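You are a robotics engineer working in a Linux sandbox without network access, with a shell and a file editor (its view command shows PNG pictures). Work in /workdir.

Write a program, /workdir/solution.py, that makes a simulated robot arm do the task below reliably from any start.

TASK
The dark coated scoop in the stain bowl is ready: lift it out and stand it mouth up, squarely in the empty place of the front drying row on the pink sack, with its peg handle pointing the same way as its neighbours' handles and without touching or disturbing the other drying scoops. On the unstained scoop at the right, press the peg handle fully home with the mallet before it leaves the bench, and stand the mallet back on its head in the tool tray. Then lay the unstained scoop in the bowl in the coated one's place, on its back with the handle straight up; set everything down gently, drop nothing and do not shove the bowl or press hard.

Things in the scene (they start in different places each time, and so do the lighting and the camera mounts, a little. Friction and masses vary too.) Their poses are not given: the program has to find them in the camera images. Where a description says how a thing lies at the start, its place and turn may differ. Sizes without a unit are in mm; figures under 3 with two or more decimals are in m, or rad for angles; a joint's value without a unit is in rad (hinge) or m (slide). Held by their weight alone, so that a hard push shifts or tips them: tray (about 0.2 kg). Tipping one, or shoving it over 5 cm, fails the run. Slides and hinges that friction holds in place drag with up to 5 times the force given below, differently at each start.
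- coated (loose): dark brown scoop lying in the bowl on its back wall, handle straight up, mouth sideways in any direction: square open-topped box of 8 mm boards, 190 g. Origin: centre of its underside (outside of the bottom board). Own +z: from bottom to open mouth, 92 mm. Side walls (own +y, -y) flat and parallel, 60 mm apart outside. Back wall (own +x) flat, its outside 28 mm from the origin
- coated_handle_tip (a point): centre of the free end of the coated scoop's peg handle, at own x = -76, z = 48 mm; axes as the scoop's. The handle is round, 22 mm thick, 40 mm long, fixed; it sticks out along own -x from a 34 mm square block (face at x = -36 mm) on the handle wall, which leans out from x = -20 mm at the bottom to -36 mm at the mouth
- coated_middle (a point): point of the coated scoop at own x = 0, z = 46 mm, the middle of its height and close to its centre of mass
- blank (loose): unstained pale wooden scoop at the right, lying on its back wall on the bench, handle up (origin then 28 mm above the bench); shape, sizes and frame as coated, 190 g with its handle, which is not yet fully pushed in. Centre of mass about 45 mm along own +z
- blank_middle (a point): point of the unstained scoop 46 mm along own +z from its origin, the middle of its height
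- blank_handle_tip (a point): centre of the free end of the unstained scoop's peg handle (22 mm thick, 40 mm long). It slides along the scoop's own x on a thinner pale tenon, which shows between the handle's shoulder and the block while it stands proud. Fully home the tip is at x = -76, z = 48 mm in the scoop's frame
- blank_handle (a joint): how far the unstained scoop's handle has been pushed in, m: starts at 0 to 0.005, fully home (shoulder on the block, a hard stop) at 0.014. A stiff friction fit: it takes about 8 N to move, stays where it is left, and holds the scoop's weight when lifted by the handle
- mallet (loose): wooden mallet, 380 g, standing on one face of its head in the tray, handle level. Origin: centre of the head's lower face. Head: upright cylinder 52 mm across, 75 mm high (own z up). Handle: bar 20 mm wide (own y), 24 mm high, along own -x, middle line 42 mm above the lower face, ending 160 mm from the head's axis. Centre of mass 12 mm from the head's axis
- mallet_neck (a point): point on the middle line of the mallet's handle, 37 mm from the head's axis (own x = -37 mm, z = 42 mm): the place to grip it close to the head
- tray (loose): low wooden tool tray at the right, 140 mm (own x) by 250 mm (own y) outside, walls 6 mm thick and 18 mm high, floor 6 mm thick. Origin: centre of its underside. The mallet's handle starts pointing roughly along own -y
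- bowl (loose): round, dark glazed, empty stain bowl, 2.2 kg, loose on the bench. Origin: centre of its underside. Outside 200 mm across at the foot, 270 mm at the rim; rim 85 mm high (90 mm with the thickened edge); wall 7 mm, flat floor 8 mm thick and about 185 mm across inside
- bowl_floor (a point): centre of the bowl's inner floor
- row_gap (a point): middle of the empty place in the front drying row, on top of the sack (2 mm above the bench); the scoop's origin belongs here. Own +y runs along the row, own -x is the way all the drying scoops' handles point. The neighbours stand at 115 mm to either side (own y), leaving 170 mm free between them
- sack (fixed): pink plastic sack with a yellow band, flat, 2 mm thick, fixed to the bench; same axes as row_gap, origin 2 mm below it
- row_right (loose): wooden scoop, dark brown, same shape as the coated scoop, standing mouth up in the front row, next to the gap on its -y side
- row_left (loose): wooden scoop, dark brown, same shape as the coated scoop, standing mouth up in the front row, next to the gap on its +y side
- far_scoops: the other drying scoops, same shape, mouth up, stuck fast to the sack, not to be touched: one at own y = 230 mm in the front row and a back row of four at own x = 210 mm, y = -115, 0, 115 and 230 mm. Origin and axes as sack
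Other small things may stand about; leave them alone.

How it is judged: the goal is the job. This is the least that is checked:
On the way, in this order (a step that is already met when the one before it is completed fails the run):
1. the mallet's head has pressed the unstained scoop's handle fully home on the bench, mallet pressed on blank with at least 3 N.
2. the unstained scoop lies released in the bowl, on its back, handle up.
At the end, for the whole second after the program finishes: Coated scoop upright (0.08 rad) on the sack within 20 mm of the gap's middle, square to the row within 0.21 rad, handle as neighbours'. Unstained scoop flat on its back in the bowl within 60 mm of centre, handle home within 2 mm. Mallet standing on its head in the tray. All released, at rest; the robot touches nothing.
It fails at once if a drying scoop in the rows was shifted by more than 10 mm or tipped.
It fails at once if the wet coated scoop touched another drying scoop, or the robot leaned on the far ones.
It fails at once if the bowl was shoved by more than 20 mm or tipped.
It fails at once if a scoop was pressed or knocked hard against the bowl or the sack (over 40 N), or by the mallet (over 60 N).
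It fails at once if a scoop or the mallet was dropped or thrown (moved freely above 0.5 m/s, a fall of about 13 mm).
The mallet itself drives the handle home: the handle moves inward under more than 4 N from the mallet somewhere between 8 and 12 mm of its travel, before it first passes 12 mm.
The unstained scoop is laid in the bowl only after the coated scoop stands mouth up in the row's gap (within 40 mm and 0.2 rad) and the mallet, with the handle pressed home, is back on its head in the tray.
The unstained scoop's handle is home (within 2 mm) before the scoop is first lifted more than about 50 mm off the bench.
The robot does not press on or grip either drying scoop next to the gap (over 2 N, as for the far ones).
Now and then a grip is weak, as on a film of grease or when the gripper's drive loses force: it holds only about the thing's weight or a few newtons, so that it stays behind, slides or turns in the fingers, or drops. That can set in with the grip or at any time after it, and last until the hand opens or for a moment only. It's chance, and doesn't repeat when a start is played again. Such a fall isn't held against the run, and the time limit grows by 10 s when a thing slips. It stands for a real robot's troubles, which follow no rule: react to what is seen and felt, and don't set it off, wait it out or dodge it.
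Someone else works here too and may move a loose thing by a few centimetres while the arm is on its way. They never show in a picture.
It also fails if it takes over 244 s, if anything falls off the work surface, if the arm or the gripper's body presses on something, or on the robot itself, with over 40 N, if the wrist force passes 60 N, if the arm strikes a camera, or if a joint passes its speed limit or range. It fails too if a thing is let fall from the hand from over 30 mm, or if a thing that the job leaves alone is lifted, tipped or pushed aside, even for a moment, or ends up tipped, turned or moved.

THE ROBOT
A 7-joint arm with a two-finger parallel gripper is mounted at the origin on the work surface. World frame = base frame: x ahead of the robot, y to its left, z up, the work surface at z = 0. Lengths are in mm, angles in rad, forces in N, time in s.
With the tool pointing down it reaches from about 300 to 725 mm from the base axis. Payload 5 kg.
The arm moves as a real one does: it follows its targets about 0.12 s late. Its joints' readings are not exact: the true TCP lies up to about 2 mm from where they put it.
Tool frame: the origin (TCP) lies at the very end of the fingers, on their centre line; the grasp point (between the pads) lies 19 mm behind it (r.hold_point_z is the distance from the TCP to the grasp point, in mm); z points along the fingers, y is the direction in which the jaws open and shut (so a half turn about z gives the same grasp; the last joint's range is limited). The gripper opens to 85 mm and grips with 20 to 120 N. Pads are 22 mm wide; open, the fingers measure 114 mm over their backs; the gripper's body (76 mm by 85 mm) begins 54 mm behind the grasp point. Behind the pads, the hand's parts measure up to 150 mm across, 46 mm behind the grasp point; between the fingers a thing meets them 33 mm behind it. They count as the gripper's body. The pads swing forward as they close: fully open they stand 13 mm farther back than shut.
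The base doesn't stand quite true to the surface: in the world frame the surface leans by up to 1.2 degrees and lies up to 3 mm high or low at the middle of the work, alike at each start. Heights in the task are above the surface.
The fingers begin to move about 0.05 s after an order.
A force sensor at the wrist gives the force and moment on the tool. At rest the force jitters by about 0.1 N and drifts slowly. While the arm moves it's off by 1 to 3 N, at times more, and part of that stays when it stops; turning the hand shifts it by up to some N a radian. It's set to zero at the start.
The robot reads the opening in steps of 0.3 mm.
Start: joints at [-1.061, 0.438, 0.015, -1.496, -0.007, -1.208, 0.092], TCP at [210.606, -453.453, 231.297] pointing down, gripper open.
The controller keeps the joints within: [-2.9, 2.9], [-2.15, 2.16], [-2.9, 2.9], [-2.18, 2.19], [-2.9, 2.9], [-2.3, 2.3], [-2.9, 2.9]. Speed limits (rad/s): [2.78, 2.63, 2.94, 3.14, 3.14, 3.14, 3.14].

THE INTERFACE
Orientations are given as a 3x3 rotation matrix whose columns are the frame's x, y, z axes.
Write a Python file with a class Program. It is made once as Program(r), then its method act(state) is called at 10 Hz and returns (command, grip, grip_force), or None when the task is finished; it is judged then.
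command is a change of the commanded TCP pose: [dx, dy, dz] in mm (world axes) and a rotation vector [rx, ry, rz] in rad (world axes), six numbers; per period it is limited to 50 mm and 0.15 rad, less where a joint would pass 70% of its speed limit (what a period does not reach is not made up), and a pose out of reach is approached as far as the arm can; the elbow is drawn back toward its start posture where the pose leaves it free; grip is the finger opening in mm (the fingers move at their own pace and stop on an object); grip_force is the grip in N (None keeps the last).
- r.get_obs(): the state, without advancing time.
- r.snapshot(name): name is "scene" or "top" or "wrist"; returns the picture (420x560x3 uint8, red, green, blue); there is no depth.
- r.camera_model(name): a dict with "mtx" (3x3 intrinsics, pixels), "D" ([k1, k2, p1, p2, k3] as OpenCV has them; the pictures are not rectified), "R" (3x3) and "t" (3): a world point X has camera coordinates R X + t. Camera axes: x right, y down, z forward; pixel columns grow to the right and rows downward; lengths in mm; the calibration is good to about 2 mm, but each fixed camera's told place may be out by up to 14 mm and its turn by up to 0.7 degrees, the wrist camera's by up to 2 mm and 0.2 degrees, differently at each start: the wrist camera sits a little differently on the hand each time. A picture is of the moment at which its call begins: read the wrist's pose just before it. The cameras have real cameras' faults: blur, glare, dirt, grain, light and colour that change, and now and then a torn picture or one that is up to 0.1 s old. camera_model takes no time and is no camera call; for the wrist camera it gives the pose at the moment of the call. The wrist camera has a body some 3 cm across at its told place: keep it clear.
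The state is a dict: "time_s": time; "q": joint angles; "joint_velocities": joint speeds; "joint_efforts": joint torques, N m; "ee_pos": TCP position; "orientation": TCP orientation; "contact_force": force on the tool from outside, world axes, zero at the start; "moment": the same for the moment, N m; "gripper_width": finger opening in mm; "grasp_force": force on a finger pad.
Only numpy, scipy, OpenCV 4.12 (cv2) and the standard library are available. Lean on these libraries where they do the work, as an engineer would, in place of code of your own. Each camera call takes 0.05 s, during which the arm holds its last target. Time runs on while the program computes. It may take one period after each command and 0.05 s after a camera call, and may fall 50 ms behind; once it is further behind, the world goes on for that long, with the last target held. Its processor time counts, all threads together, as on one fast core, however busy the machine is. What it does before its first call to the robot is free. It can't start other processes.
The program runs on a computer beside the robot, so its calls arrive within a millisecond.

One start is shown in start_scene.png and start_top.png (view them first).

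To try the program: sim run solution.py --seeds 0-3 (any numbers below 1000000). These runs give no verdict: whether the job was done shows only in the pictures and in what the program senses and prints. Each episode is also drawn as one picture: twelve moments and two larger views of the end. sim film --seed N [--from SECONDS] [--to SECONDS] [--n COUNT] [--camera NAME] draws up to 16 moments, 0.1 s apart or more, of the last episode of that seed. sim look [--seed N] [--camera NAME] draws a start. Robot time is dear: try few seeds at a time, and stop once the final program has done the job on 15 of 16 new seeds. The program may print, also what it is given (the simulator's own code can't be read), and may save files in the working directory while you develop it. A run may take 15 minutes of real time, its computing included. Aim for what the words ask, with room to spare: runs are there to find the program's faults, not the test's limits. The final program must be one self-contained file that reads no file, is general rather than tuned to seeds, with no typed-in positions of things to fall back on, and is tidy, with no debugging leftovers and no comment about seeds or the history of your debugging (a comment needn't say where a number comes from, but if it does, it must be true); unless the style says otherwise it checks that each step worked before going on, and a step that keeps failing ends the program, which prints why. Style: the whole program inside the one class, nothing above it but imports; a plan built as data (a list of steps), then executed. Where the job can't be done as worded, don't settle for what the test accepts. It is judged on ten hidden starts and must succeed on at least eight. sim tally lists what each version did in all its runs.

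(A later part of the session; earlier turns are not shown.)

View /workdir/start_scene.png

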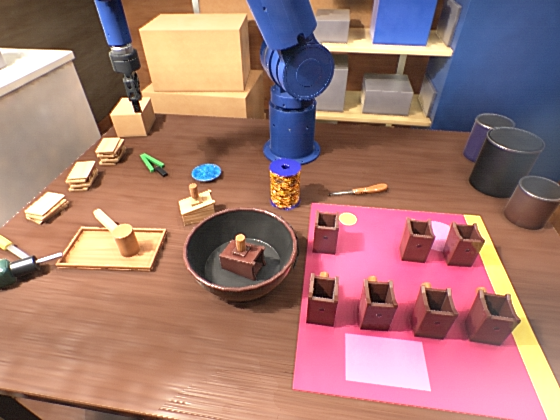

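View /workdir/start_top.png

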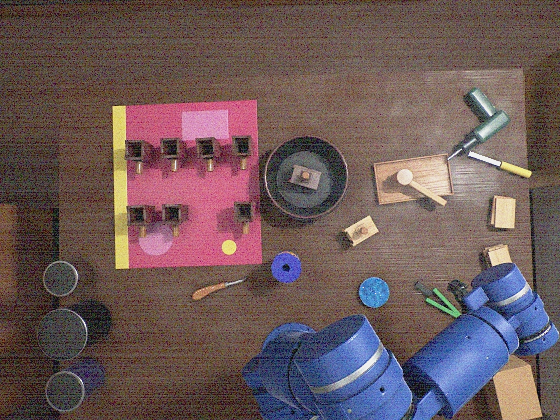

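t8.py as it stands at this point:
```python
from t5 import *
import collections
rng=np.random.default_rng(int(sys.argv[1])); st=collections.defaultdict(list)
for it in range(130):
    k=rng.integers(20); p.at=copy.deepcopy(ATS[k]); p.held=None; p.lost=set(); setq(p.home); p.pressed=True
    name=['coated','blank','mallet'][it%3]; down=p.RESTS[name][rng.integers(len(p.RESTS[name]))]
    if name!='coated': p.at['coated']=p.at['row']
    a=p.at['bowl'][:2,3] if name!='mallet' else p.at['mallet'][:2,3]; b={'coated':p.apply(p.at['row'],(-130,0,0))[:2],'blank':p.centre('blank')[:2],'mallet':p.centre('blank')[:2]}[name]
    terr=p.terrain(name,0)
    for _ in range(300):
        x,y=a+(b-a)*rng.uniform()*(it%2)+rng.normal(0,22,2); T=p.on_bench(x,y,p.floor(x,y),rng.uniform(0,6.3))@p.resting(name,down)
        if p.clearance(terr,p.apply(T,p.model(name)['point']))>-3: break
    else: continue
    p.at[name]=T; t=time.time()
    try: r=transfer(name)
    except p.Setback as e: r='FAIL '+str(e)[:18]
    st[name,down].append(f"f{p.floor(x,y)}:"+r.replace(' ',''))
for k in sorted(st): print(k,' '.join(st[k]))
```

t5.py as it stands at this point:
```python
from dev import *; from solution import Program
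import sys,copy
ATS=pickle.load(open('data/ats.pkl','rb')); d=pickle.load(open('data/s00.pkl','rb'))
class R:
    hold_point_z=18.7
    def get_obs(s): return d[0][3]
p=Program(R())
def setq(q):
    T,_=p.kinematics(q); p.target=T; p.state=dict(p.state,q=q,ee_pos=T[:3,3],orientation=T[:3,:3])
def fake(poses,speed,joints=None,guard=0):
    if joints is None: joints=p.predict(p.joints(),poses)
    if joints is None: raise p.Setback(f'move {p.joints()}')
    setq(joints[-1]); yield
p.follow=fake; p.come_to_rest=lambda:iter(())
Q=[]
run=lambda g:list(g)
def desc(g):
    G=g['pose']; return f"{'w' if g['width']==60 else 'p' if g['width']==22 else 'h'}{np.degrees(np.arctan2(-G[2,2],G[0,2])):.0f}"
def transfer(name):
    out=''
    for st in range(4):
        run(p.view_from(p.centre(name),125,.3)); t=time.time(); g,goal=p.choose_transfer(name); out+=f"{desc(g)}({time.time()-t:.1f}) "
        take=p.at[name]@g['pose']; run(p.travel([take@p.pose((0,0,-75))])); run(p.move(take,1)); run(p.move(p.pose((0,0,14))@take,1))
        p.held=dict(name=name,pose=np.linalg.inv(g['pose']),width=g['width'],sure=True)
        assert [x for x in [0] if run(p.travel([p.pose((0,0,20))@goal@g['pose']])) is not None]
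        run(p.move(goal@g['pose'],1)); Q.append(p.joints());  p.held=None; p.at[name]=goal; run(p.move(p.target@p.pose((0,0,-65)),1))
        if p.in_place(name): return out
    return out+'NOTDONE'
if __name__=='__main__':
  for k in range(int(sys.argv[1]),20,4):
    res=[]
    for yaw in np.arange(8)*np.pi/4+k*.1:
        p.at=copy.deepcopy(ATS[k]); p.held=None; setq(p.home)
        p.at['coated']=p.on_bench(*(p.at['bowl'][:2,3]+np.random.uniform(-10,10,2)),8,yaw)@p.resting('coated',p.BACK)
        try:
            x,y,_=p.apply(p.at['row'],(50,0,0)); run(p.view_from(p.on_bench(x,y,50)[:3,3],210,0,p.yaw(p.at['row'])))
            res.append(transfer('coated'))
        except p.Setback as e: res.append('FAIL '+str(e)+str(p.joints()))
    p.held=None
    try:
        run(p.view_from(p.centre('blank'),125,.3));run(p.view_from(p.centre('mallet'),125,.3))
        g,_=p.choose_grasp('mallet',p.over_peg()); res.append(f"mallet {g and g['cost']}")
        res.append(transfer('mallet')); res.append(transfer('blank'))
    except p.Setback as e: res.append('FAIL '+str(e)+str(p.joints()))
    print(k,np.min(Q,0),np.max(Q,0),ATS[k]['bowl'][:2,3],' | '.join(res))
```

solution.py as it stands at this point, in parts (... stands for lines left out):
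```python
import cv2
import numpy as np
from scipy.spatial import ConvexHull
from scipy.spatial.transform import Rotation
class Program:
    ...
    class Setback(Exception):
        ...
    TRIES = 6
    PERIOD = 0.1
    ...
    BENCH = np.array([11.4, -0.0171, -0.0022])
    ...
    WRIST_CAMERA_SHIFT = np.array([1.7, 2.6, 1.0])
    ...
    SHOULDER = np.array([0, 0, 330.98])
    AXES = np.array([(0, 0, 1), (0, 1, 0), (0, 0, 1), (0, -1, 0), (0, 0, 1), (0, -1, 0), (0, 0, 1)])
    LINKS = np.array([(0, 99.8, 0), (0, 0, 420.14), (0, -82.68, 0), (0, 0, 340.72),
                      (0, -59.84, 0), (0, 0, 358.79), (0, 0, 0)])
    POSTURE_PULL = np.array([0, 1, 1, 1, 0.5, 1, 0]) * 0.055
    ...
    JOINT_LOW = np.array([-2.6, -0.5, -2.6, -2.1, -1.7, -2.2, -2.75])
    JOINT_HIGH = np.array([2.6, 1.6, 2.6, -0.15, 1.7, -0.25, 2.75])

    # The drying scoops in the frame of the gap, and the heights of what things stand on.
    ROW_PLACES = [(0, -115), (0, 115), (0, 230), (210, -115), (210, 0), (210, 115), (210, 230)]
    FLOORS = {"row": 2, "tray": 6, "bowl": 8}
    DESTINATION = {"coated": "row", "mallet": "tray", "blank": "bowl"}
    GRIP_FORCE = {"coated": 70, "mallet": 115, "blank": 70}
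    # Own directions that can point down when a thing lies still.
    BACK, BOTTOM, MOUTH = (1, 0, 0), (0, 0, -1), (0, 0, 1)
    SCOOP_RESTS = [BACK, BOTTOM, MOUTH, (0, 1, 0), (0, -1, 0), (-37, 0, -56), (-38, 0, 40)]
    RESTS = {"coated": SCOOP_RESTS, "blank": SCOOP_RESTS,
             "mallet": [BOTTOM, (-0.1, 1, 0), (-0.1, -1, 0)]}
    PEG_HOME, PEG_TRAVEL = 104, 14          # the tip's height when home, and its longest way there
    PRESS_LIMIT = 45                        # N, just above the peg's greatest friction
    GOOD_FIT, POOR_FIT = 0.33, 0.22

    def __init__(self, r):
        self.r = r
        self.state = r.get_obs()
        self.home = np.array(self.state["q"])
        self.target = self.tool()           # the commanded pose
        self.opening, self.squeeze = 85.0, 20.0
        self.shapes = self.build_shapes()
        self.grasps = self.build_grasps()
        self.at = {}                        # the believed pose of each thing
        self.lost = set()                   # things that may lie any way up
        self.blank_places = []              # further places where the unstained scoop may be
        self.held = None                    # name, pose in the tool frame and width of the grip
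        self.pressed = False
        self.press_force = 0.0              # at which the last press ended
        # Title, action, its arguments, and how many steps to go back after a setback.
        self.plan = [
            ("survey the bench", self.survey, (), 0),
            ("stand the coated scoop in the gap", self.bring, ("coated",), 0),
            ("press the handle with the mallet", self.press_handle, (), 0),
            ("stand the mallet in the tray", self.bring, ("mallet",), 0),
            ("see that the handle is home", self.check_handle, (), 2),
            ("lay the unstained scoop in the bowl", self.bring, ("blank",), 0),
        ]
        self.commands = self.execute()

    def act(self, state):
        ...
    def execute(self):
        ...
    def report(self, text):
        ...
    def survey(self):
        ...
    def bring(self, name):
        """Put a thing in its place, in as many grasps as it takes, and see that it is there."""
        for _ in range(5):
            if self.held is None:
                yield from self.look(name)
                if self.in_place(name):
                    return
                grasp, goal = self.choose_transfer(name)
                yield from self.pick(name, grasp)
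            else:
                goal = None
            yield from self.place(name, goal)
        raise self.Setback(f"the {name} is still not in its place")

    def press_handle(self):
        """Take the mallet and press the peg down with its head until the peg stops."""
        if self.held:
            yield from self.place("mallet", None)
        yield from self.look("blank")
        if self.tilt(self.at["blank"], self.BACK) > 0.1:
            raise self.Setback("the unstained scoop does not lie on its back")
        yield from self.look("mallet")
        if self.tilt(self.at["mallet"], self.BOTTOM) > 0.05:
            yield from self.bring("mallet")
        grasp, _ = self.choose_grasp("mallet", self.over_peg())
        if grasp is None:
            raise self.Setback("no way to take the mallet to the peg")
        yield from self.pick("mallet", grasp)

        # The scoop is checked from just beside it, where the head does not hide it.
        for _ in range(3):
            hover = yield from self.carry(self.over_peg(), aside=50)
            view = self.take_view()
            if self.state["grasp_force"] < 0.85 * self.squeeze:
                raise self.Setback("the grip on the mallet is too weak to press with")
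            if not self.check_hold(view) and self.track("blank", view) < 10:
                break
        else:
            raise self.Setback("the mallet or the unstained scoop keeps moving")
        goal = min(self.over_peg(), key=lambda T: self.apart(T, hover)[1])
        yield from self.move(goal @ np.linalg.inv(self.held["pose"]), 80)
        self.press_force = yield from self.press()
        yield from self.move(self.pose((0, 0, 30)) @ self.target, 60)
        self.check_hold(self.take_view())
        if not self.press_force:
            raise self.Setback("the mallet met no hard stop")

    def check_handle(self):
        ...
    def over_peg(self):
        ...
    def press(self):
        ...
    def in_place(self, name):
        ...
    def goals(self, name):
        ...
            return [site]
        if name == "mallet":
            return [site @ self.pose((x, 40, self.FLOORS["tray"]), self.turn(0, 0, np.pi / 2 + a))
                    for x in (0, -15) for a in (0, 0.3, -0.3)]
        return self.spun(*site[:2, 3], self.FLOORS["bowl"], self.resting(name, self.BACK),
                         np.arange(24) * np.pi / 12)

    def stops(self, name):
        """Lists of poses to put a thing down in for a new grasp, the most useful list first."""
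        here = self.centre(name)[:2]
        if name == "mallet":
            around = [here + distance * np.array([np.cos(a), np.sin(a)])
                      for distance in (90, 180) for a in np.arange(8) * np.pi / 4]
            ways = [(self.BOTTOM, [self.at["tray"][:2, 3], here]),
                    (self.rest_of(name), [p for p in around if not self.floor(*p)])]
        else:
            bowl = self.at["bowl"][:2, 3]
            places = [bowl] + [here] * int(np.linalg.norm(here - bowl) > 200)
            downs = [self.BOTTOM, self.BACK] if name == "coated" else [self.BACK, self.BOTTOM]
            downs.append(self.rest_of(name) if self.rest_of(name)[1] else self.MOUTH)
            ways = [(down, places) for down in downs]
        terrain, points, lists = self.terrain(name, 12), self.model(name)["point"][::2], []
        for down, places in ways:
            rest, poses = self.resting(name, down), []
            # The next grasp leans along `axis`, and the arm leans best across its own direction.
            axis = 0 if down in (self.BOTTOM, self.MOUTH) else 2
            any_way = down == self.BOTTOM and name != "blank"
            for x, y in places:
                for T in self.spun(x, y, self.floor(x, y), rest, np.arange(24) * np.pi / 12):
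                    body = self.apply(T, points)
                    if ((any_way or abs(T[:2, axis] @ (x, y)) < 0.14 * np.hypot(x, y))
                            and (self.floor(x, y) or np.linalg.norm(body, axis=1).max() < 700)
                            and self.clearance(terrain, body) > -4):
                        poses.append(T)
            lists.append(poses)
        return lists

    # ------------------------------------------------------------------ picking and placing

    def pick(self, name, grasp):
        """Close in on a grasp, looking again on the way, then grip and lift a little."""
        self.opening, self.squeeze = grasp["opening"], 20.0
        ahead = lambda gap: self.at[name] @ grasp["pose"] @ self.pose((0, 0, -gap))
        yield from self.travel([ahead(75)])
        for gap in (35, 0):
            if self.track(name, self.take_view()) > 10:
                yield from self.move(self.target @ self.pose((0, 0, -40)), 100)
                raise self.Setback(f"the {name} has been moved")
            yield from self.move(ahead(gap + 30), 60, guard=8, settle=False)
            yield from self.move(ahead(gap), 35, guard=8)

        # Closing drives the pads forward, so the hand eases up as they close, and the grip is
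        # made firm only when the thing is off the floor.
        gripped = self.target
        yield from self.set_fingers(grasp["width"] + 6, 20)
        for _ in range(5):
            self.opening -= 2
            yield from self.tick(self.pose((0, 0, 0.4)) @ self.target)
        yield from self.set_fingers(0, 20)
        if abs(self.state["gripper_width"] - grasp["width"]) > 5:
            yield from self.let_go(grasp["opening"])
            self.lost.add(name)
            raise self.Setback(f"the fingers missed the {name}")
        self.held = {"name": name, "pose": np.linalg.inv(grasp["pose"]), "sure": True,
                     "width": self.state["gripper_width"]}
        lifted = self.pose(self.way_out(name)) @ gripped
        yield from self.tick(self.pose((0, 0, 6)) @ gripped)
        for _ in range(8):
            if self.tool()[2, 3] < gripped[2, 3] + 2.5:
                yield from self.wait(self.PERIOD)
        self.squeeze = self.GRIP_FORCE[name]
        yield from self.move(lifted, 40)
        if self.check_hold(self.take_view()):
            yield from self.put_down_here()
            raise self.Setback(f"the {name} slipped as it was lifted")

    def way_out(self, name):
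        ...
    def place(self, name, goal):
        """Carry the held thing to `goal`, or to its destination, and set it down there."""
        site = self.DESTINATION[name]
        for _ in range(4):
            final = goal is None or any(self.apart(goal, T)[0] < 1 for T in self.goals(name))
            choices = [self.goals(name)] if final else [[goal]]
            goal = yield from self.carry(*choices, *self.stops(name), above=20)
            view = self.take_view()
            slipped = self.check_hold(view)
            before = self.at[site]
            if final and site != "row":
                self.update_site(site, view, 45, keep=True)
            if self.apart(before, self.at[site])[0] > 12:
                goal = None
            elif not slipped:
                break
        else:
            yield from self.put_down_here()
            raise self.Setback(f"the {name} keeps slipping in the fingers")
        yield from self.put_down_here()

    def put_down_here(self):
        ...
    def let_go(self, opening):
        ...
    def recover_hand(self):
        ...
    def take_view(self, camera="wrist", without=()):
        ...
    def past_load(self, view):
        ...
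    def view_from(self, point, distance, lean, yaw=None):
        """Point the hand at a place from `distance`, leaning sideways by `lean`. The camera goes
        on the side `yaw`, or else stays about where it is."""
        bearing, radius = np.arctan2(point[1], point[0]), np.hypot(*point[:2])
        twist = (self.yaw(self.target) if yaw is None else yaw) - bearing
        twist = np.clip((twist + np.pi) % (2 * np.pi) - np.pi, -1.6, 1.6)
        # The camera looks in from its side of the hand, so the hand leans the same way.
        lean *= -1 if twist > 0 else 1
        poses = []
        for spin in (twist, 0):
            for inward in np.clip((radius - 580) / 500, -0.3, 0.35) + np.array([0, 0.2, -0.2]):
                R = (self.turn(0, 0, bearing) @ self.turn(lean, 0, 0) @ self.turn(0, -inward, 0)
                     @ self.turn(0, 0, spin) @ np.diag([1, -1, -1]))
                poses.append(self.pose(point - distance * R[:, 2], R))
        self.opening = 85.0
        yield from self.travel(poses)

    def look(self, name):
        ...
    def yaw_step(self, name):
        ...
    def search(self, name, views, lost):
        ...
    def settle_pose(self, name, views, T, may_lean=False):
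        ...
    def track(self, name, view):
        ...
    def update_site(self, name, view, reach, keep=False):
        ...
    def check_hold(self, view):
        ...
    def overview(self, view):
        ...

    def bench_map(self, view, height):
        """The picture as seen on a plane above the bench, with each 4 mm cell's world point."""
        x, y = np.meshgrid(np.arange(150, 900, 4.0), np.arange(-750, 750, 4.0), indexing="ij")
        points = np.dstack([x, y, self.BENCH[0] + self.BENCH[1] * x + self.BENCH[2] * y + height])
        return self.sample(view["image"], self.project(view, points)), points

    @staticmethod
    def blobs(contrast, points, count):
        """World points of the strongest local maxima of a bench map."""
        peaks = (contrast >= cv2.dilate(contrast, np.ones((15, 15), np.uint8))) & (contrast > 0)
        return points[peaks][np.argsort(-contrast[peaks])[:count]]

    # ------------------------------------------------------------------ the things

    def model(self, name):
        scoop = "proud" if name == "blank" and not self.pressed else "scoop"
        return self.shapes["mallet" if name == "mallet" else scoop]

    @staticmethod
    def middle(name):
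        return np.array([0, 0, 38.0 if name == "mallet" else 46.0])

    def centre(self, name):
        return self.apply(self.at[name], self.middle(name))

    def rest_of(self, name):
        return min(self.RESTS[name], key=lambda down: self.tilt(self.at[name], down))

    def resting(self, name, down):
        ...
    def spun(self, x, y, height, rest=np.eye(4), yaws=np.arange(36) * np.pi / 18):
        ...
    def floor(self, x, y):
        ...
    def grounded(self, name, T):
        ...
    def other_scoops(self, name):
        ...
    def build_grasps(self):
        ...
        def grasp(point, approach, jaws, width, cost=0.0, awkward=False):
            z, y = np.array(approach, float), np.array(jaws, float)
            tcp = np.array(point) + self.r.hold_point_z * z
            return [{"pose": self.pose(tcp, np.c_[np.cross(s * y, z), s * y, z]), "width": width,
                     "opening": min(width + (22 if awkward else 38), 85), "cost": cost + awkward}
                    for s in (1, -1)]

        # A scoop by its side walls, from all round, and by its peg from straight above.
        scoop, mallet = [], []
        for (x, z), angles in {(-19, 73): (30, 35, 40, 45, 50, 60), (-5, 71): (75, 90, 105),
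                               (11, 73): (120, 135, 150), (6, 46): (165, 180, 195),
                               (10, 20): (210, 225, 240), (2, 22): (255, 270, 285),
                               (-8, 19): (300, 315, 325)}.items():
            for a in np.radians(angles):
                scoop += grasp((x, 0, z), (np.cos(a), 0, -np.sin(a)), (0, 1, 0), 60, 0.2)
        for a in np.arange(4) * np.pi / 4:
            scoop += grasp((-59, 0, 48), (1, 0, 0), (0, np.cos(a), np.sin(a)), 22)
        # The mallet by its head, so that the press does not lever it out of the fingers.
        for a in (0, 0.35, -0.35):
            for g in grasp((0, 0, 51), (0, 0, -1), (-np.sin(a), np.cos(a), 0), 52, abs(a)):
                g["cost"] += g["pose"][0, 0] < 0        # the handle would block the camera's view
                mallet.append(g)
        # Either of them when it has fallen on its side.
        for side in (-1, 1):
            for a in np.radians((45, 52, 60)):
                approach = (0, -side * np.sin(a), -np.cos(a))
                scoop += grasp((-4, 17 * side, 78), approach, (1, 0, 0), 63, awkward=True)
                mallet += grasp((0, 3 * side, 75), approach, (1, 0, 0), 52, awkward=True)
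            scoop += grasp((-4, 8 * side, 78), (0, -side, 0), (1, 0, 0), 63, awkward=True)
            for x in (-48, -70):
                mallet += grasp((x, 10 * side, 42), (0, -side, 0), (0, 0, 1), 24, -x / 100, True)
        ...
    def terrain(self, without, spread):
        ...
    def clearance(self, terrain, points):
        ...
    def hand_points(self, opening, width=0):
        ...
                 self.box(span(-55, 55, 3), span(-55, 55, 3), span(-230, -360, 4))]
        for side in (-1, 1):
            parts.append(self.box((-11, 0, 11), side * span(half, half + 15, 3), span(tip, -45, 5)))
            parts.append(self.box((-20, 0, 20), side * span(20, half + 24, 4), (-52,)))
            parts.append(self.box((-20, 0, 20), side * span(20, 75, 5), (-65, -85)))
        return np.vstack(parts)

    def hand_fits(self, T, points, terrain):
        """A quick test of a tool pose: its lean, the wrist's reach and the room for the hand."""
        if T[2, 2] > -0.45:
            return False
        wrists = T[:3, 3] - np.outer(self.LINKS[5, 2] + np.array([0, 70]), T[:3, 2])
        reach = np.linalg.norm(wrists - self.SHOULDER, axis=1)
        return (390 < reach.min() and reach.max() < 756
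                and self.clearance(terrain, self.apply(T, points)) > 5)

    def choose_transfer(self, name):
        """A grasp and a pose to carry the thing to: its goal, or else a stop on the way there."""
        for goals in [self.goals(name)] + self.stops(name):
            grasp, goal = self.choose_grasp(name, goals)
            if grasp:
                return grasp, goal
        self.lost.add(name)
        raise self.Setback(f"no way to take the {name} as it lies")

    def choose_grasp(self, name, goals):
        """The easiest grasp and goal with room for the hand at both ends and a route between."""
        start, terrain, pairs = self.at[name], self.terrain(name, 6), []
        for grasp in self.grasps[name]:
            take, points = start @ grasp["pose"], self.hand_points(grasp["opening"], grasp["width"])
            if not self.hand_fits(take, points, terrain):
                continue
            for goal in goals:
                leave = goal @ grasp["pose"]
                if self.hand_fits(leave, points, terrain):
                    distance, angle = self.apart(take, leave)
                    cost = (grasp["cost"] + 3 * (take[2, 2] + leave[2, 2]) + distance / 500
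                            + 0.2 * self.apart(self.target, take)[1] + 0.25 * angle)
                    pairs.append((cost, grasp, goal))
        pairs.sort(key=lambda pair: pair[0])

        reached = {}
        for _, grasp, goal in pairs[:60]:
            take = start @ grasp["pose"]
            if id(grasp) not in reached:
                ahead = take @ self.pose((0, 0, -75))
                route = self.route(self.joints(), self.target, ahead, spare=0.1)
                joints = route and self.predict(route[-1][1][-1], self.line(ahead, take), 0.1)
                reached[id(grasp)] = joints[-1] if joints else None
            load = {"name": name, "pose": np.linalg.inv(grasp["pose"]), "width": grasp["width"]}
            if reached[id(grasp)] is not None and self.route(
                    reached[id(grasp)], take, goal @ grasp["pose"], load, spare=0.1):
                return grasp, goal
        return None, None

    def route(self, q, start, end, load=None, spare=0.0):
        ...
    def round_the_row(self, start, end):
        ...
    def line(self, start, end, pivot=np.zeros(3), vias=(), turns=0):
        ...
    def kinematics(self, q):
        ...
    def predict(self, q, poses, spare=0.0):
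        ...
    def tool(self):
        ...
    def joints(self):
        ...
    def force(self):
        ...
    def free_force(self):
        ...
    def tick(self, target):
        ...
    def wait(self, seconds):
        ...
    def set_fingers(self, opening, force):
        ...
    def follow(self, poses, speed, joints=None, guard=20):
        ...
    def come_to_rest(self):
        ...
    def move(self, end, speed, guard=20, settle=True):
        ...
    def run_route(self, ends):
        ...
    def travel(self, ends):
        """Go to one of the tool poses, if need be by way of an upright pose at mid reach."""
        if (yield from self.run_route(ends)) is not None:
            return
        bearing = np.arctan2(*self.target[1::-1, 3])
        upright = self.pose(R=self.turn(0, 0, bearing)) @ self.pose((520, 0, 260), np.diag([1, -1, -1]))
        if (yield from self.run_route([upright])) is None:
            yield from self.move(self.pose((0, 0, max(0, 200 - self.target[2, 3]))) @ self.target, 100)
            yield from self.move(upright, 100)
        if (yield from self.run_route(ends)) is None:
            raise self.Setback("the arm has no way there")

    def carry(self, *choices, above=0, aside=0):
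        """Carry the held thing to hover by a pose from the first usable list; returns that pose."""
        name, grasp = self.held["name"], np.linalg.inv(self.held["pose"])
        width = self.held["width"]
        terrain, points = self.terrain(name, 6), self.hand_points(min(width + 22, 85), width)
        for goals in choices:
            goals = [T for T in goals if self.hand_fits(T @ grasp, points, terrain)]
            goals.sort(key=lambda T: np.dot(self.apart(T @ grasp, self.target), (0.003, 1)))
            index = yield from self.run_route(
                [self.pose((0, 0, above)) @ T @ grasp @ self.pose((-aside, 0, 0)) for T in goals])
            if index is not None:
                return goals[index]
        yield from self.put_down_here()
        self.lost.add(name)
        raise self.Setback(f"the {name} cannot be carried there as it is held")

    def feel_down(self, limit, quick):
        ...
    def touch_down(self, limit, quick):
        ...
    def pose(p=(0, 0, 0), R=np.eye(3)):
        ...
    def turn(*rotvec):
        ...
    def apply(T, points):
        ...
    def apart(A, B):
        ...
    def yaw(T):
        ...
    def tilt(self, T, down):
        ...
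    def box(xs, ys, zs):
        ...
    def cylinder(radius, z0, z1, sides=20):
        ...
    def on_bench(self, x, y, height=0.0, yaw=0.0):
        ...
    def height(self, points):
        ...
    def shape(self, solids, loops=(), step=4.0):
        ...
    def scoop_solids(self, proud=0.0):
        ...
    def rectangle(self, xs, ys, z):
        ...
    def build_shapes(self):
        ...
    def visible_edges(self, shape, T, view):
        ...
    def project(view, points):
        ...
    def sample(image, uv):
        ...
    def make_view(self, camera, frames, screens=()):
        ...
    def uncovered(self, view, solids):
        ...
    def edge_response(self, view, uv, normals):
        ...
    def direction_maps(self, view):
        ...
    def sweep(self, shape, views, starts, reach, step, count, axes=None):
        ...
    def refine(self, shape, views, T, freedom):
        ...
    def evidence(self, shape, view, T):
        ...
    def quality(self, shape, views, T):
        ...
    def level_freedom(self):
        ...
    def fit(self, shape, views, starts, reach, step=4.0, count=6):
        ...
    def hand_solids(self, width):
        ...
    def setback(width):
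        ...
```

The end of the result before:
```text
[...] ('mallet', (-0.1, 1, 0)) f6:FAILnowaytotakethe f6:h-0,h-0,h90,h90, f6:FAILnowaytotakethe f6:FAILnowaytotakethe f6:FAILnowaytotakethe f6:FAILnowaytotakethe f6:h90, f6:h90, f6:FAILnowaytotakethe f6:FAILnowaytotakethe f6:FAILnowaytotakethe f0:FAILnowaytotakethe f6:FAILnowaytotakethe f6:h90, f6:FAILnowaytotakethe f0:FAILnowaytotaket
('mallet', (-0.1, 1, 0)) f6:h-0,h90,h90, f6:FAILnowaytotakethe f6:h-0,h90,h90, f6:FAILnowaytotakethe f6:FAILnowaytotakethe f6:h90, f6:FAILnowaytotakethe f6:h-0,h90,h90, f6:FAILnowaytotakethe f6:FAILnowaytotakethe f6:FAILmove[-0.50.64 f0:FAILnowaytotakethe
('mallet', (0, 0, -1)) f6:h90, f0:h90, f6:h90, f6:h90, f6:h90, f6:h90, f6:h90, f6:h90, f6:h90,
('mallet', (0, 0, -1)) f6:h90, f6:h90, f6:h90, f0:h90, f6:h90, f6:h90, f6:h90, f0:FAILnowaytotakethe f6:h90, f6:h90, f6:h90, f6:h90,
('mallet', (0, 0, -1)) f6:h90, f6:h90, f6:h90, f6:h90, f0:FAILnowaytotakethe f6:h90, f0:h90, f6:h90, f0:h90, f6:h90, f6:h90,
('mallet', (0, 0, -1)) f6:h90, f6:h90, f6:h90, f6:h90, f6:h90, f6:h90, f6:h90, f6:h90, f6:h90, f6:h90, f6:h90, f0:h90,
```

```bash
cd /workdir; python3 - <<'E'
s=open('task.txt').read()
def between(s,a,b,new):
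    i=s.index(a); j=s.index(b,i); return s[:i]+new+s[j:]
s=between(s,"    def stops(","    # ------------------------------------------------------------------ picking",'''    def stops(self, name):
        """Poses to put a thing down in for a new grasp: in its bowl or tray, or on open bench."""
        here, roomy = self.centre(name), self.terrain(name, 70)
        bearings = np.arange(-0.75, self.bearing(self.at["row"][:3, 3]), 0.13)
        spots = [self.on_bench(r * np.cos(a), r * np.sin(a))[:3, 3]
                 for r in (470, 540, 610) for a in bearings]
        spots = sorted((p for p in spots if self.clearance(roomy, p[None]) > -1),
                       key=lambda p: np.linalg.norm(p - here))
        places = [self.at["tray" if name == "mallet" else "bowl"][:3, 3]] + spots[:6:2]
        terrain, points, poses = self.terrain(name, 12), self.model(name)["point"][::3], []
        for down in self.RESTS[name][:5]:
            rest = self.resting(name, down)
            for x, y, _ in places:
                for T in self.spun(x, y, self.floor(x, y), rest, np.arange(16) * np.pi / 8):
                    body = self.apply(T, points)
                    radii = np.linalg.norm(body[:, :2], axis=1)
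                    if (self.clearance(terrain, body) > -4
                            and (self.floor(x, y) or 390 < radii.min() and radii.max() < 700)):
                        poses.append(T)
        return poses

    def stages(self, name):
        """Yield the goals, then the stops that are one grasp away from them, then two, and so on."""
        goals = self.goals(name)
        yield goals
        terrain, grasps = self.terrain(name, 9), self.grasps[name]
        usable = lambda T: np.array([self.hand_fits(T @ g["pose"], g["hand"], terrain, spare=1)
                                     for g in grasps])
        onward = np.any([usable(T) for T in goals], axis=0)
        left = [(T, usable(T)) for T in self.stops(name)
                if all(d > 25 or a > 0.25 for d, a in (self.apart(T, U) for U in self.visited))]
        for _ in range(4):
            stage = [(T, fits) for T, fits in left if np.any(fits & onward)]
            left = [(T, fits) for T, fits in left if not np.any(fits & onward)]
            if not stage:
                return
            yield [T for T, _ in stage]
            onward = np.any([fits for _, fits in stage], axis=0)

''')
s=s.replace("for goals in [self.goals(name)] + self.stops(name):","for goals in self.stages(name):")
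s=s.replace('''            if grasp:
                return grasp, goal
''','''            if grasp:
                self.visited = self.visited[-3:] + [self.at[name]]
                return grasp, goal
''')
s=s.replace('''            choices = [self.goals(name)] if final else [[goal]]
            goal = yield from self.carry(*choices, *self.stops(name), above=20)
''','''            choices = chain([] if final else [[goal]], self.stages(name))
            goal = yield from self.carry(choices, above=20)
''').replace("def carry(self, *choices,","def carry(self, choices,").replace("self.carry(self.over_peg(), aside=50)","self.carry([self.over_peg()], aside=50)")
s=s.replace('''            return [{"pose": self.pose(tcp, np.c_[np.cross(s * y, z), s * y, z]), "width": width,
                     "opening": min(width + (22 if awkward else 38), 85), "cost": cost + awkward}
                    for s in (1, -1)]''','''            opening = min(width + (22 if awkward else 38), 85)
            return [{"pose": self.pose(tcp, np.c_[np.cross(s * y, z), s * y, z]), "width": width,
                     "opening": opening, "hand": self.hand_points(opening, width),
                     "cost": cost + 3 * awkward} for s in (1, -1)]''')
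s=s.replace('''self.hand_points(grasp["opening"], grasp["width"])''','grasp["hand"]')
s=s.replace("grasp((x, 10 * side, 42)","grasp((x, 13 * side, 42)")
s=between(s,"    def hand_fits(","    def choose_transfer(",'''    def hand_fits(self, T, points, terrain, spare=0):
        """A quick test of a tool pose: its lean, the arm's reach, the bend of the wrist with the
        elbow up, and the room for the hand. With `spare` the arm's margins are wider."""
        if T[2, 2] > -0.45:
            return False
        upper, fore, hand = self.LINKS[1::2, 2]
        wrist = T[:3, 3] - hand * T[:3, 2] - self.SHOULDER
        reach, drawn_back = np.linalg.norm(wrist), np.linalg.norm(wrist - 70 * T[:3, 2])
        if min(reach, drawn_back) < 390 + 25 * spare or max(reach, drawn_back) > 756 - 4 * spare:
            return False
        slope = (np.arcsin(wrist[2] / reach)
                 - np.arccos((reach ** 2 + fore ** 2 - upper ** 2) / (2 * reach * fore)))
        forearm = np.r_[np.cos(slope) * wrist[:2] / np.hypot(*wrist[:2]), np.sin(slope)]
        return (forearm @ T[:3, 2] < np.cos(0.3 + 0.2 * spare)
                and self.clearance(terrain, self.apply(T, points)) > 5)

''')
s=s.replace("bearing, radius = np.arctan2(point[1], point[0]), np.hypot(*point[:2])","bearing, radius = self.bearing(point), np.hypot(*point[:2])")
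s=s.replace("bearing = np.arctan2(*self.target[1::-1, 3])","bearing = self.bearing(self.target[:3, 3])")
s=s.replace("for _ in range(5):\n            if self.held is None:","for _ in range(6):\n            if self.held is None:")
open('task.txt','w').write(s)
v=open('vision.txt').read()
v=v.replace('''    @staticmethod
    def yaw(''','''    @staticmethod
    def bearing(point):
        return np.arctan2(point[1], point[0])

    @staticmethod
    def yaw(''')
open('vision.txt','w').write(v)
c=open('consts.txt').read()
c=c.replace("        self.held = None ","        self.visited = []                   # poses that things were lately taken from\n        self.held = None ")
c=c.replace('''    BACK, BOTTOM, MOUTH = (1, 0, 0), (0, 0, -1), (0, 0, 1)
    SCOOP_RESTS = [BACK, BOTTOM, MOUTH,''','''    BACK, BOTTOM = (1, 0, 0), (0, 0, -1)
    SCOOP_RESTS = [BACK, BOTTOM, (0, 0, 1),''').replace("when a thing lies still.","when a thing lies still; a scoop's last two are on its peg.")
open('consts.txt','w').write(c)
h=open('head.txt').read(); open('head.txt','w').write("from itertools import chain\n\n"+h)
t=open('t5.py').read()
t=t.replace("out=''","out=''; p.visited=[]").replace("range(4):\n        run(p.view","range(5):\n        run(p.view").replace('''out+=f"{desc(g)}(''','''out+=f"{desc(g)}{'' if p.floor(*p.apply(goal,p.middle(name))[:2])>2 or goal is p.at['row'] else '*'}(''')
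open('t5.py','w').write(t)
E
cat head.txt consts.txt task.txt vision.txt > solution.py
for i in 0 1 2 3; do OMP_NUM_THREADS=1 python3 t5.py $i > o$i.txt 2>&1 & done; wait; cat o?.txt | sed 's/\[.*\] \[.*\] \[/[/; s/(0\.[0-9]*)//g'
sed -i 's/range(130)/range(75)/' t8.py
for i in 0 1 2 3; do OMP_NUM_THREADS=1 python3 t8.py $i > o$i.txt 2>&1 & done; wait; cat o?.txt | sed 's/(0\.[0-9]*)/,/g; s/FAILnowaytotakethe/X/g' | sort | cut -c1-330
```

```text
0 [567.8    9.04] p-0 p-0 p-0 p-0 p-0 NOTDONE | p-0 p-0 p-0 p-0 p-0 NOTDONE | p-0 p-0 p-0 p-0 p-0 NOTDONE | p-0 p-0 p-0 p-0 p-0 NOTDONE | p-0 p-0 p-0 p-0 p-0 NOTDONE | p-0 p-0 p-0 p-0 p-0 NOTDONE | p-0 p-0 p-0 p-0 p-0 NOTDONE | p-0 p-0 p-0 p-0 p-0 NOTDONE | mallet 0 | h90  | p-0 
4 [425.97  19.11] p-0 p-0 p-0 p-0 p-0 NOTDONE | p-0 p-0 p-0 p-0 p-0 NOTDONE | p-0 p-0 p-0 p-0 p-0 NOTDONE | p-0 p-0 p-0 p-0 p-0 NOTDONE | p-0 p-0 p-0 p-0 p-0 NOTDONE | p-0 p-0 p-0 p-0 p-0 NOTDONE | p-0 p-0 p-0 p-0 p-0 NOTDONE | p-0 p-0 p-0 p-0 p-0 NOTDONE | mallet 0 | h90  | p-0 
8 [665.22   6.43] p-0 p-0 p-0 p-0 p-0 NOTDONE | p-0 p-0 p-0 p-0 p-0 NOTDONE | p-0 p-0 p-0 p-0 p-0 NOTDONE | p-0 p-0 p-0 p-0 p-0 NOTDONE | p-0 p-0 p-0 p-0 p-0 NOTDONE | p-0 p-0 p-0 p-0 p-0 NOTDONE | p-0 p-0 p-0 p-0 p-0 NOTDONE | p-0 p-0 p-0 p-0 p-0 NOTDONE | mallet 0 | h90  | p-0 
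12 [434.99 -31.38] w45  | p-0 p-0 p-0 p-0 p-0 NOTDONE | p-0 p-0 p-0 p-0 p-0 NOTDONE | p-0 p-0 p-0 p-0 p-0 NOTDONE | p-0 p-0 p-0 p-0 p-0 NOTDONE | p-0 p-0 p-0 p-0 p-0 NOTDONE | p-0 p-0 p-0 p-0 p-0 NOTDONE | p-0 p-0 p-0 p-0 p-0 NOTDONE | mallet 0 | h90  | p-0 
16 [517.77  -4.19] p-0* p-0* p-0* p-0* p-0* NOTDONE | p-0* p-0* p-0* p-0* p-0* NOTDONE | p-0* p-0* p-0* p-0* p-0* NOTDONE | p-0* p-0* p-0* p-0* p-0* NOTDONE | p-0* p-0* p-0* p-0* p-0* NOTDONE | p-0* p-0* p-0* p-0* p-0* NOTDONE | p-0* p-0* p-0* p-0* p-0* NOTDONE | p-0* p-0* p-0* p-0* p-0* NOTDONE | mallet 0 | h90  | p-0 
1 [622.2   23.91] p-0 w30* w90  | p-0 w40 w90  | w35 w90  | w35 w90  | p-0 w40 w90  | w35 w90  | w40 w90  | p-0 w30* w90  | mallet 0 | h90  | p-0 
5 [650.47 -22.33] p-0 p-0 p-0 p-0 p-0 NOTDONE | p-0 p-0 p-0 p-0 p-0 NOTDONE | p-0 p-0 p-0 p-0 p-0 NOTDONE | p-0 p-0 p-0 p-0 p-0 NOTDONE | p-0 p-0 p-0 p-0 p-0 NOTDONE | p-0 p-0 p-0 p-0 p-0 NOTDONE | p-0 p-0 p-0 p-0 p-0 NOTDONE | p-0 p-0 p-0 p-0 p-0 NOTDONE | mallet 0 | h90  | p-0 
9 [485.12 -84.76] p-0 p-0 p-0 p-0 p-0 NOTDONE | p-0 p-0 p-0 p-0 p-0 NOTDONE | p-0 p-0 p-0 p-0 p-0 NOTDONE | p-0 p-0 p-0 p-0 p-0 NOTDONE | p-0 p-0 p-0 p-0 p-0 NOTDONE | p-0 p-0 p-0 p-0 p-0 NOTDONE | p-0 p-0 p-0 p-0 p-0 NOTDONE | p-0 p-0 p-0 p-0 p-0 NOTDONE | mallet 0 | h90  | p-0 
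13 [498.06  51.6 ] p-0 p-0 p-0 p-0 p-0 NOTDONE | p-0 p-0 p-0 p-0 p-0 NOTDONE | p-0 p-0 p-0 p-0 p-0 NOTDONE | p-0 p-0 p-0 p-0 p-0 NOTDONE | p-0 p-0 p-0 p-0 p-0 NOTDONE | p-0 p-0 p-0 p-0 p-0 NOTDONE | p-0 p-0 p-0 p-0 p-0 NOTDONE | p-0 p-0 p-0 p-0 p-0 NOTDONE | mallet 0 | h90  | p-0 
17 [554.03  15.5 ] p-0 p-0 p-0 p-0 p-0 NOTDONE | p-0 p-0 p-0 p-0 p-0 NOTDONE | p-0 p-0 p-0 p-0 p-0 NOTDONE | p-0 p-0 p-0 p-0 p-0 NOTDONE | p-0 p-0 p-0 p-0 p-0 NOTDONE | p-0 p-0 p-0 p-0 p-0 NOTDONE | p-0 p-0 p-0 p-0 p-0 NOTDONE | p-0 p-0 p-0 p-0 p-0 NOTDONE | mallet 0 | h90  | p-0 
2 [656.8    9.07] p-0 p-0 p-0 p-0 p-0 NOTDONE | p-0 p-0 p-0 p-0 p-0 NOTDONE | p-0 p-0 p-0 p-0 p-0 NOTDONE | p-0 p-0 p-0 p-0 p-0 NOTDONE | p-0 p-0 p-0 p-0 p-0 NOTDONE | p-0 p-0 p-0 p-0 p-0 NOTDONE | p-0 p-0 p-0 p-0 p-0 NOTDONE | p-0 p-0 p-0 p-0 p-0 NOTDONE | mallet 0 | h90  | p-0 
6 [573.71 -36.74] p-0* w60  | p-0* w60  | p-0* w60  | p-0* w60  | p-0* w60  | p-0* p-0* w45* w90  | p-0* w60  | p-0* w60  | mallet 0 | h90  | p-0 
10 [610.67   7.57] p-0 p-0 p-0 p-0 p-0 NOTDONE | p-0 p-0 p-0 p-0 p-0 NOTDONE | p-0 p-0 p-0 p-0 p-0 NOTDONE | p-0 p-0 p-0 p-0 p-0 NOTDONE | p-0 p-0 p-0 p-0 p-0 NOTDONE | p-0 p-0 p-0 p-0 p-0 NOTDONE | p-0 p-0 p-0 p-0 p-0 NOTDONE | p-0 p-0 p-0 p-0 p-0 NOTDONE | mallet 0 | h90  | p-0 
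14 [645.75 -22.3 ] w35 w90  | w40 w90  | p-0 w35 w90  | w40 w90  | w40 w90  | p-0 w40 w90  | p-0 w40 w90  | p-0 w40 w90  | mallet 0 | h90  | p-0 
18 [491.74  56.05] p-0 p-0 p-0 p-0 p-0 NOTDONE | p-0 p-0 p-0 p-0 p-0 NOTDONE | p-0 p-0 p-0 p-0 p-0 NOTDONE | p-0 p-0 p-0 p-0 p-0 NOTDONE | p-0 p-0 p-0 p-0 p-0 NOTDONE | p-0 p-0 p-0 p-0 p-0 NOTDONE | p-0 p-0 p-0 p-0 p-0 NOTDONE | p-0 p-0 p-0 p-0 p-0 NOTDONE | mallet 0 | h90  | p-0 
3 [454.86 -80.21] w35 w90  | w35 w90  | w40 w90  | p-0 w40 w90  | p-0 w40 w90  | w45 w90  | w35 w90  | w35 w90  | mallet 0 | h90  | p-0 
7 [608.77 -38.35] p-0 p-0 p-0 p-0 p-0 NOTDONE | p-0 p-0 p-0 p-0 p-0 NOTDONE | p-0 p-0 p-0 p-0 p-0 NOTDONE | p-0 p-0 p-0 p-0 p-0 NOTDONE | p-0 p-0 p-0 p-0 p-0 NOTDONE | p-0 p-0 p-0 p-0 p-0 NOTDONE | p-0 p-0 p-0 p-0 p-0 NOTDONE | p-0 p-0 p-0 p-0 p-0 NOTDONE | mallet 0 | h90  | p-0 
11 [503.44  18.98] p-0 p-0 p-0 p-0 p-0 NOTDONE | p-0 p-0 p-0 p-0 p-0 NOTDONE | p-0 p-0 p-0 p-0 p-0 NOTDONE | p-0 p-0 p-0 p-0 p-0 NOTDONE | p-0 p-0 p-0 p-0 p-0 NOTDONE | p-0 p-0 p-0 p-0 p-0 NOTDONE | p-0 p-0 p-0 p-0 p-0 NOTDONE | p-0 p-0 p-0 p-0 p-0 NOTDONE | mallet 0 | h90  | p-0 
15 [550.32 -24.08] p-0 p-0 p-0 p-0 p-0 NOTDONE | p-0 p-0 p-0 p-0 p-0 NOTDONE | p-0 p-0 p-0 p-0 p-0 NOTDONE | p-0 p-0 p-0 p-0 p-0 NOTDONE | p-0 p-0 p-0 p-0 p-0 NOTDONE | p-0 p-0 p-0 p-0 p-0 NOTDONE | p-0 p-0 p-0 p-0 p-0 NOTDONE | p-0 p-0 p-0 p-0 p-0 NOTDONE | mallet 0 | h90  | p-0 
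19 [582.02  46.68] p-0 p-0 p-0 p-0 p-0 NOTDONE | p-0 p-0 p-0 p-0 p-0 NOTDONE | p-0 p-0 p-0 p-0 p-0 NOTDONE | p-0 p-0 p-0 p-0 p-0 NOTDONE | p-0 p-0 p-0 p-0 p-0 NOTDONE | p-0 p-0 p-0 p-0 p-0 NOTDONE | p-0 p-0 p-0 p-0 p-0 NOTDONE | p-0 p-0 p-0 p-0 p-0 NOTDONE | mallet 0 | h90  | p-0 
('blank', (-37, 0, -56)) f8:w105,w40, f0:h90,w90,w90,w40,
('blank', (-37, 0, -56)) f8:w105,w40, f8:w105,w40, f0:w105*,w40, f8:w105,w40,
('blank', (-37, 0, -56)) f8:w105,w40, f8:w120,w40, f8:w120,w40, f0:X f8:w105,w40,
('blank', (-37, 0, -56)) f8:w105,w40, f8:w120,w40, f8:w135,w40, f8:w120,w40, f8:w105,w40, f0:w105*,w40, f8:w105,w40, f0:w105*,w40,
('blank', (-38, 0, 40)) f0:w-105*,w-35,
('blank', (-38, 0, 40)) f0:w-120*,w-35, f0:w-120*,w-35, f0:w-120*,w-35,
('blank', (-38, 0, 40)) f8:w-105*,w-35,
('blank', (-38, 0, 40)) f8:w-120*,w-35, f8:w-105*,w-35, f8:w-120*,w-35, f8:w-105*,w-35, f8:w-120*,w-35, f0:w-120*,w-35,
('blank', (0, -1, 0)) f0:h-0*,h-0*,h-0*,h-0*,h-0*,NOTDONE f0:X
('blank', (0, -1, 0)) f0:h-0*,h90*,w40, f0:h90*,w90*,w40, f8:h-0,h-0,h-0,h-0,h-0,NOTDONE
('blank', (0, -1, 0)) f0:h90*,w40, f8:h-0*,h90,w40, f8:h-0*,h90,w40, f8:X
('blank', (0, -1, 0)) f8:h-0,h-0,h-0,h-0,h-0,NOTDONE f8:h-0*,h-0*,h-0*,h-0*,h-0*,NOTDONE f8:X
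('blank', (0, 0, -1)) f0:X f8:w90,w40, f8:w90,w40,
('blank', (0, 0, -1)) f0:w40, f8:w40, f8:w90,w40, f8:w90,w40, f8:w90,w40, f8:w35, f0:w40,
('blank', (0, 0, -1)) f8:w90,w40,
('blank', (0, 0, -1)) f8:w90,w40, f0:w35, f8:w40, f8:w90,w40,
('blank', (0, 0, 1)) f0:w-35, f8:w-90*,w-35, f8:w-90*,w-35, f8:w-90*,w-35, f0:w-35,
('blank', (0, 0, 1)) f8:w-90*,w-35, f8:w-90*,w-35, f8:w-90*,w-35, f0:w-90*,w-35, f8:w-90*,w-35, f0:w-90*,w-35,
('blank', (0, 0, 1)) f8:w-90*,w-35, f8:w-90*,w-90*,w-90*,w-35, f8:w-90*,w-35,
('blank', (0, 1, 0)) f0:h-0*,h90*,w40, f8:X f8:h-0,h90,w40,
('blank', (0, 1, 0)) f0:h-0*,h90*,w90*,w35, f8:h90,w40, f8:X f8:h-0,h90,w40,
('blank', (0, 1, 0)) f8:X f8:h90*,w40, f8:X f8:h90*,w40,
('blank', (0, 1, 0)) f8:h-0*,h90*,w40, f0:h90*,w90*,w40, f8:h90,w40,
('blank', (1, 0, 0)) f0:p-0,
('blank', (1, 0, 0)) f0:p-0, f0:p-0, f0:p-0, f8:p-0, f8:p-0, f8:p-0, f0:p-0,
('blank', (1, 0, 0)) f0:p-0, f8:p-0, f8:p-0,
('blank', (1, 0, 0)) f8:p-0, f8:p-0, f8:p-0, f8:p-0,
('coated', (-37, 0, -56)) f0:h90*,w90, f8:w90, f8:w90, f8:w105,w90,
('coated', (-37, 0, -56)) f2:w120*,w90, f8:w105,w90,
('coated', (-37, 0, -56)) f2:w90, f8:w105,w90, f2:w105*,w90,
('coated', (-37, 0, -56)) f8:w105,w90, f8:w90,
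('coated', (-38, 0, 40)) f2:w-105*,w-60*,p-0*,p-0*,p-0*,NOTDONE f8:w-120,w-60*,p-0*,p-0*,w50, f8:X f2:w-120*,w-45*,p-0*,p-0*,p-0*,NOTDONE
('coated', (-38, 0, 40)) f2:w-120*,w-90*,w-90*,w-35,p-0,NOTDONE f2:w-105*,w-90*,w-90*,w-45*,p-0*,NOTDONE f8:w-135,w-45*,p-0*,p-0*(1.0)p-0*(1.0)NOTDONE f8:w-105,w-60*,w50,
('coated', (-38, 0, 40)) f8:w-105,w-45*,w50, f8:w-105,w-60*,p-0*,p-0*,p-0*,NOTDONE f8:w-120,w-60*,w50, f2:w-120*,w-45*,p-0*,p-0*,p-0*,NOTDONE f8:w-120,w-60*,p-0*,p-0*,p-0*,NOTDONE
('coated', (-38, 0, 40)) f8:w-105,w-60*,w50, f8:w-120,w-45*,w60, f8:w-120,w-45*,p-0*,p-0*,p-0*,NOTDONE
('coated', (0, -1, 0)) f2:h90*,w90, f8:h-0,h90,w90,
('coated', (0, -1, 0)) f8:h-0,h90,w90, f2:X
('coated', (0, -1, 0)) f8:h-0,h90,w90, f2:X f8:h90,w90, f8:h-0,h90,w90, f8:h-0,h90,w90,
('coated', (0, -1, 0)) f8:h-0,h90,w90, f8:h-0,h90,w90, f2:h-0*,h90*,w90, f8:h90,w90,
('coated', (0, 0, -1)) f2:w90, f8:w90, f2:h90*,w90,
('coated', (0, 0, -1)) f8:w90, f8:h90,w90, f2:w90, f8:w90, f8:w90, f8:w90,
('coated', (0, 0, -1)) f8:w90, f8:w90, f0:h90*,w90, f8:w90, f8:w90, f8:w90,
('coated', (0, 0, -1)) f8:w90, f8:w90, f8:w90, f8:w90, f0:w120*,w90,
('coated', (0, 0, 1)) f2:w-60*,p-0*,p-0*,p-0*,p-0*,NOTDONE f8:w-35,p-0,p-0,p-0,p-0,NOTDONE f8:X f2:X
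('coated', (0, 0, 1)) f2:w-90*,w-60*,p-0*,p-0*,p-0*,NOTDONE
('coated', (0, 0, 1)) f2:w-90,w-90,w-90,w-45*,p-0*,NOTDONE
('coated', (0, 0, 1)) f8:w-60*,p-0*,p-0*,p-0*,p-0*,NOTDONE f8:w-45*,p-0*,p-0*,p-0*,p-0*,NOTDONE f8:w-90,w-45*,p-0*,p-0*,p-0*(1.0)NOTDONE
('coated', (0, 1, 0)) f2:h90*,w90, f2:X f8:h-0,h90,w90, f8:X
('coated', (0, 1, 0)) f8:h90,w90, f2:X f2:X
('coated', (0, 1, 0)) f8:h90,w90, f2:X f2:h90*,w90, f8:h90,w90,
('coated', (0, 1, 0)) f8:h90,w90, f8:h90,w90, f8:h90,w90,
('coated', (1, 0, 0)) f8:p-0*,p-0*,p-0*,p-0*,p-0*,NOTDONE
('coated', (1, 0, 0)) f8:p-0,p-0,p-0,p-0,p-0,NOTDONE f2:p-0,p-0,p-0,p-0,p-0,NOTDONE f8:p-0,p-0,p-0,p-0,p-0,NOTDONE f2:p-0*,w30*,w90, f0:p-0,p-0,p-0,p-0,p-0,NOTDONE f8:p-0,p-0,p-0,p-0,p-0,NOTDONE
('coated', (1, 0, 0)) f8:p-0,p-0,p-0,p-0,p-0,NOTDONE f8:p-0,p-0,p-0,p-0,p-0,NOTDONE f8:p-0,p-0,p-0,p-0,p-0,NOTDONE f2:p-0*,w60, f8:p-0,p-0,p-0,p-0,p-0,NOTDONE f0:p-0*,p-0*,p-0*,p-0*,p-0*,NOTDONE f8:p-0,w30*,w90,
('coated', (1, 0, 0)) f8:p-0,w40,w90, f2:p-0*,p-0*,p-0*,p-0*,p-0*,NOTDONE f2:p-0,w35,w90,
('mallet', (-0.1, -1, 0)) f0:X f6:h-0*,h90, f6:X f6:h-0*,h90, f6:X
('mallet', (-0.1, -1, 0)) f6:X f0:X f6:h-0*,h90, f6:X f6:X f6:X f6:h-0*,h90, f6:X f6:h-0*,h90, f6:X
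('mallet', (-0.1, -1, 0)) f6:h-0*,h-0*,h90*,h90, f6:X f6:h-0*,h90, f6:X f6:X f6:X f6:X f6:X f6:X f6:X f6:h-0*,h90, f6:X f6:X f6:X
('mallet', (-0.1, -1, 0)) f6:h-0*,h90, f6:h-0*,h90*,h90, f6:X f6:X f6:h-0*,h90, f6:h-0*,h90*,h90, f6:X f6:h-0*,h90, f6:X f0:X f0:X f6:h90,
('mallet', (-0.1, 1, 0)) f6:X f6:X f6:X f6:X f6:X f6:X f0:h90, f0:h-0*,h-0*,h-0*,h-0*,h-0*,NOTDONE f6:X
('mallet', (-0.1, 1, 0)) f6:X f6:X f6:X f6:h90*,h90, f6:X f6:X
('mallet', (-0.1, 1, 0)) f6:X f6:h-0*,h90*,h90, f6:X f6:h-0*,h90*,h90, f6:X f6:X f6:h90, f6:h90, f6:X f6:h-0*,h90*,h90, f6:X f0:X f6:X
('mallet', (-0.1, 1, 0)) f6:h-0*,h90*,h90, f6:X f6:h-0*,h90*,h90, f6:h-0*,h90*,h90, f6:X f6:h90*,h90,
('mallet', (0, 0, -1)) f6:h90, f0:h90, f6:h90, f6:h90, f6:h90, f6:h90,
('mallet', (0, 0, -1)) f6:h90, f6:h90, f6:h90, f0:h90, f6:h90, f6:h90, f6:h90,
('mallet', (0, 0, -1)) f6:h90, f6:h90, f6:h90, f6:h90, f0:X
('mallet', (0, 0, -1)) f6:h90, f6:h90, f6:h90, f6:h90, f6:h90, f6:h90, f6:h90,
```

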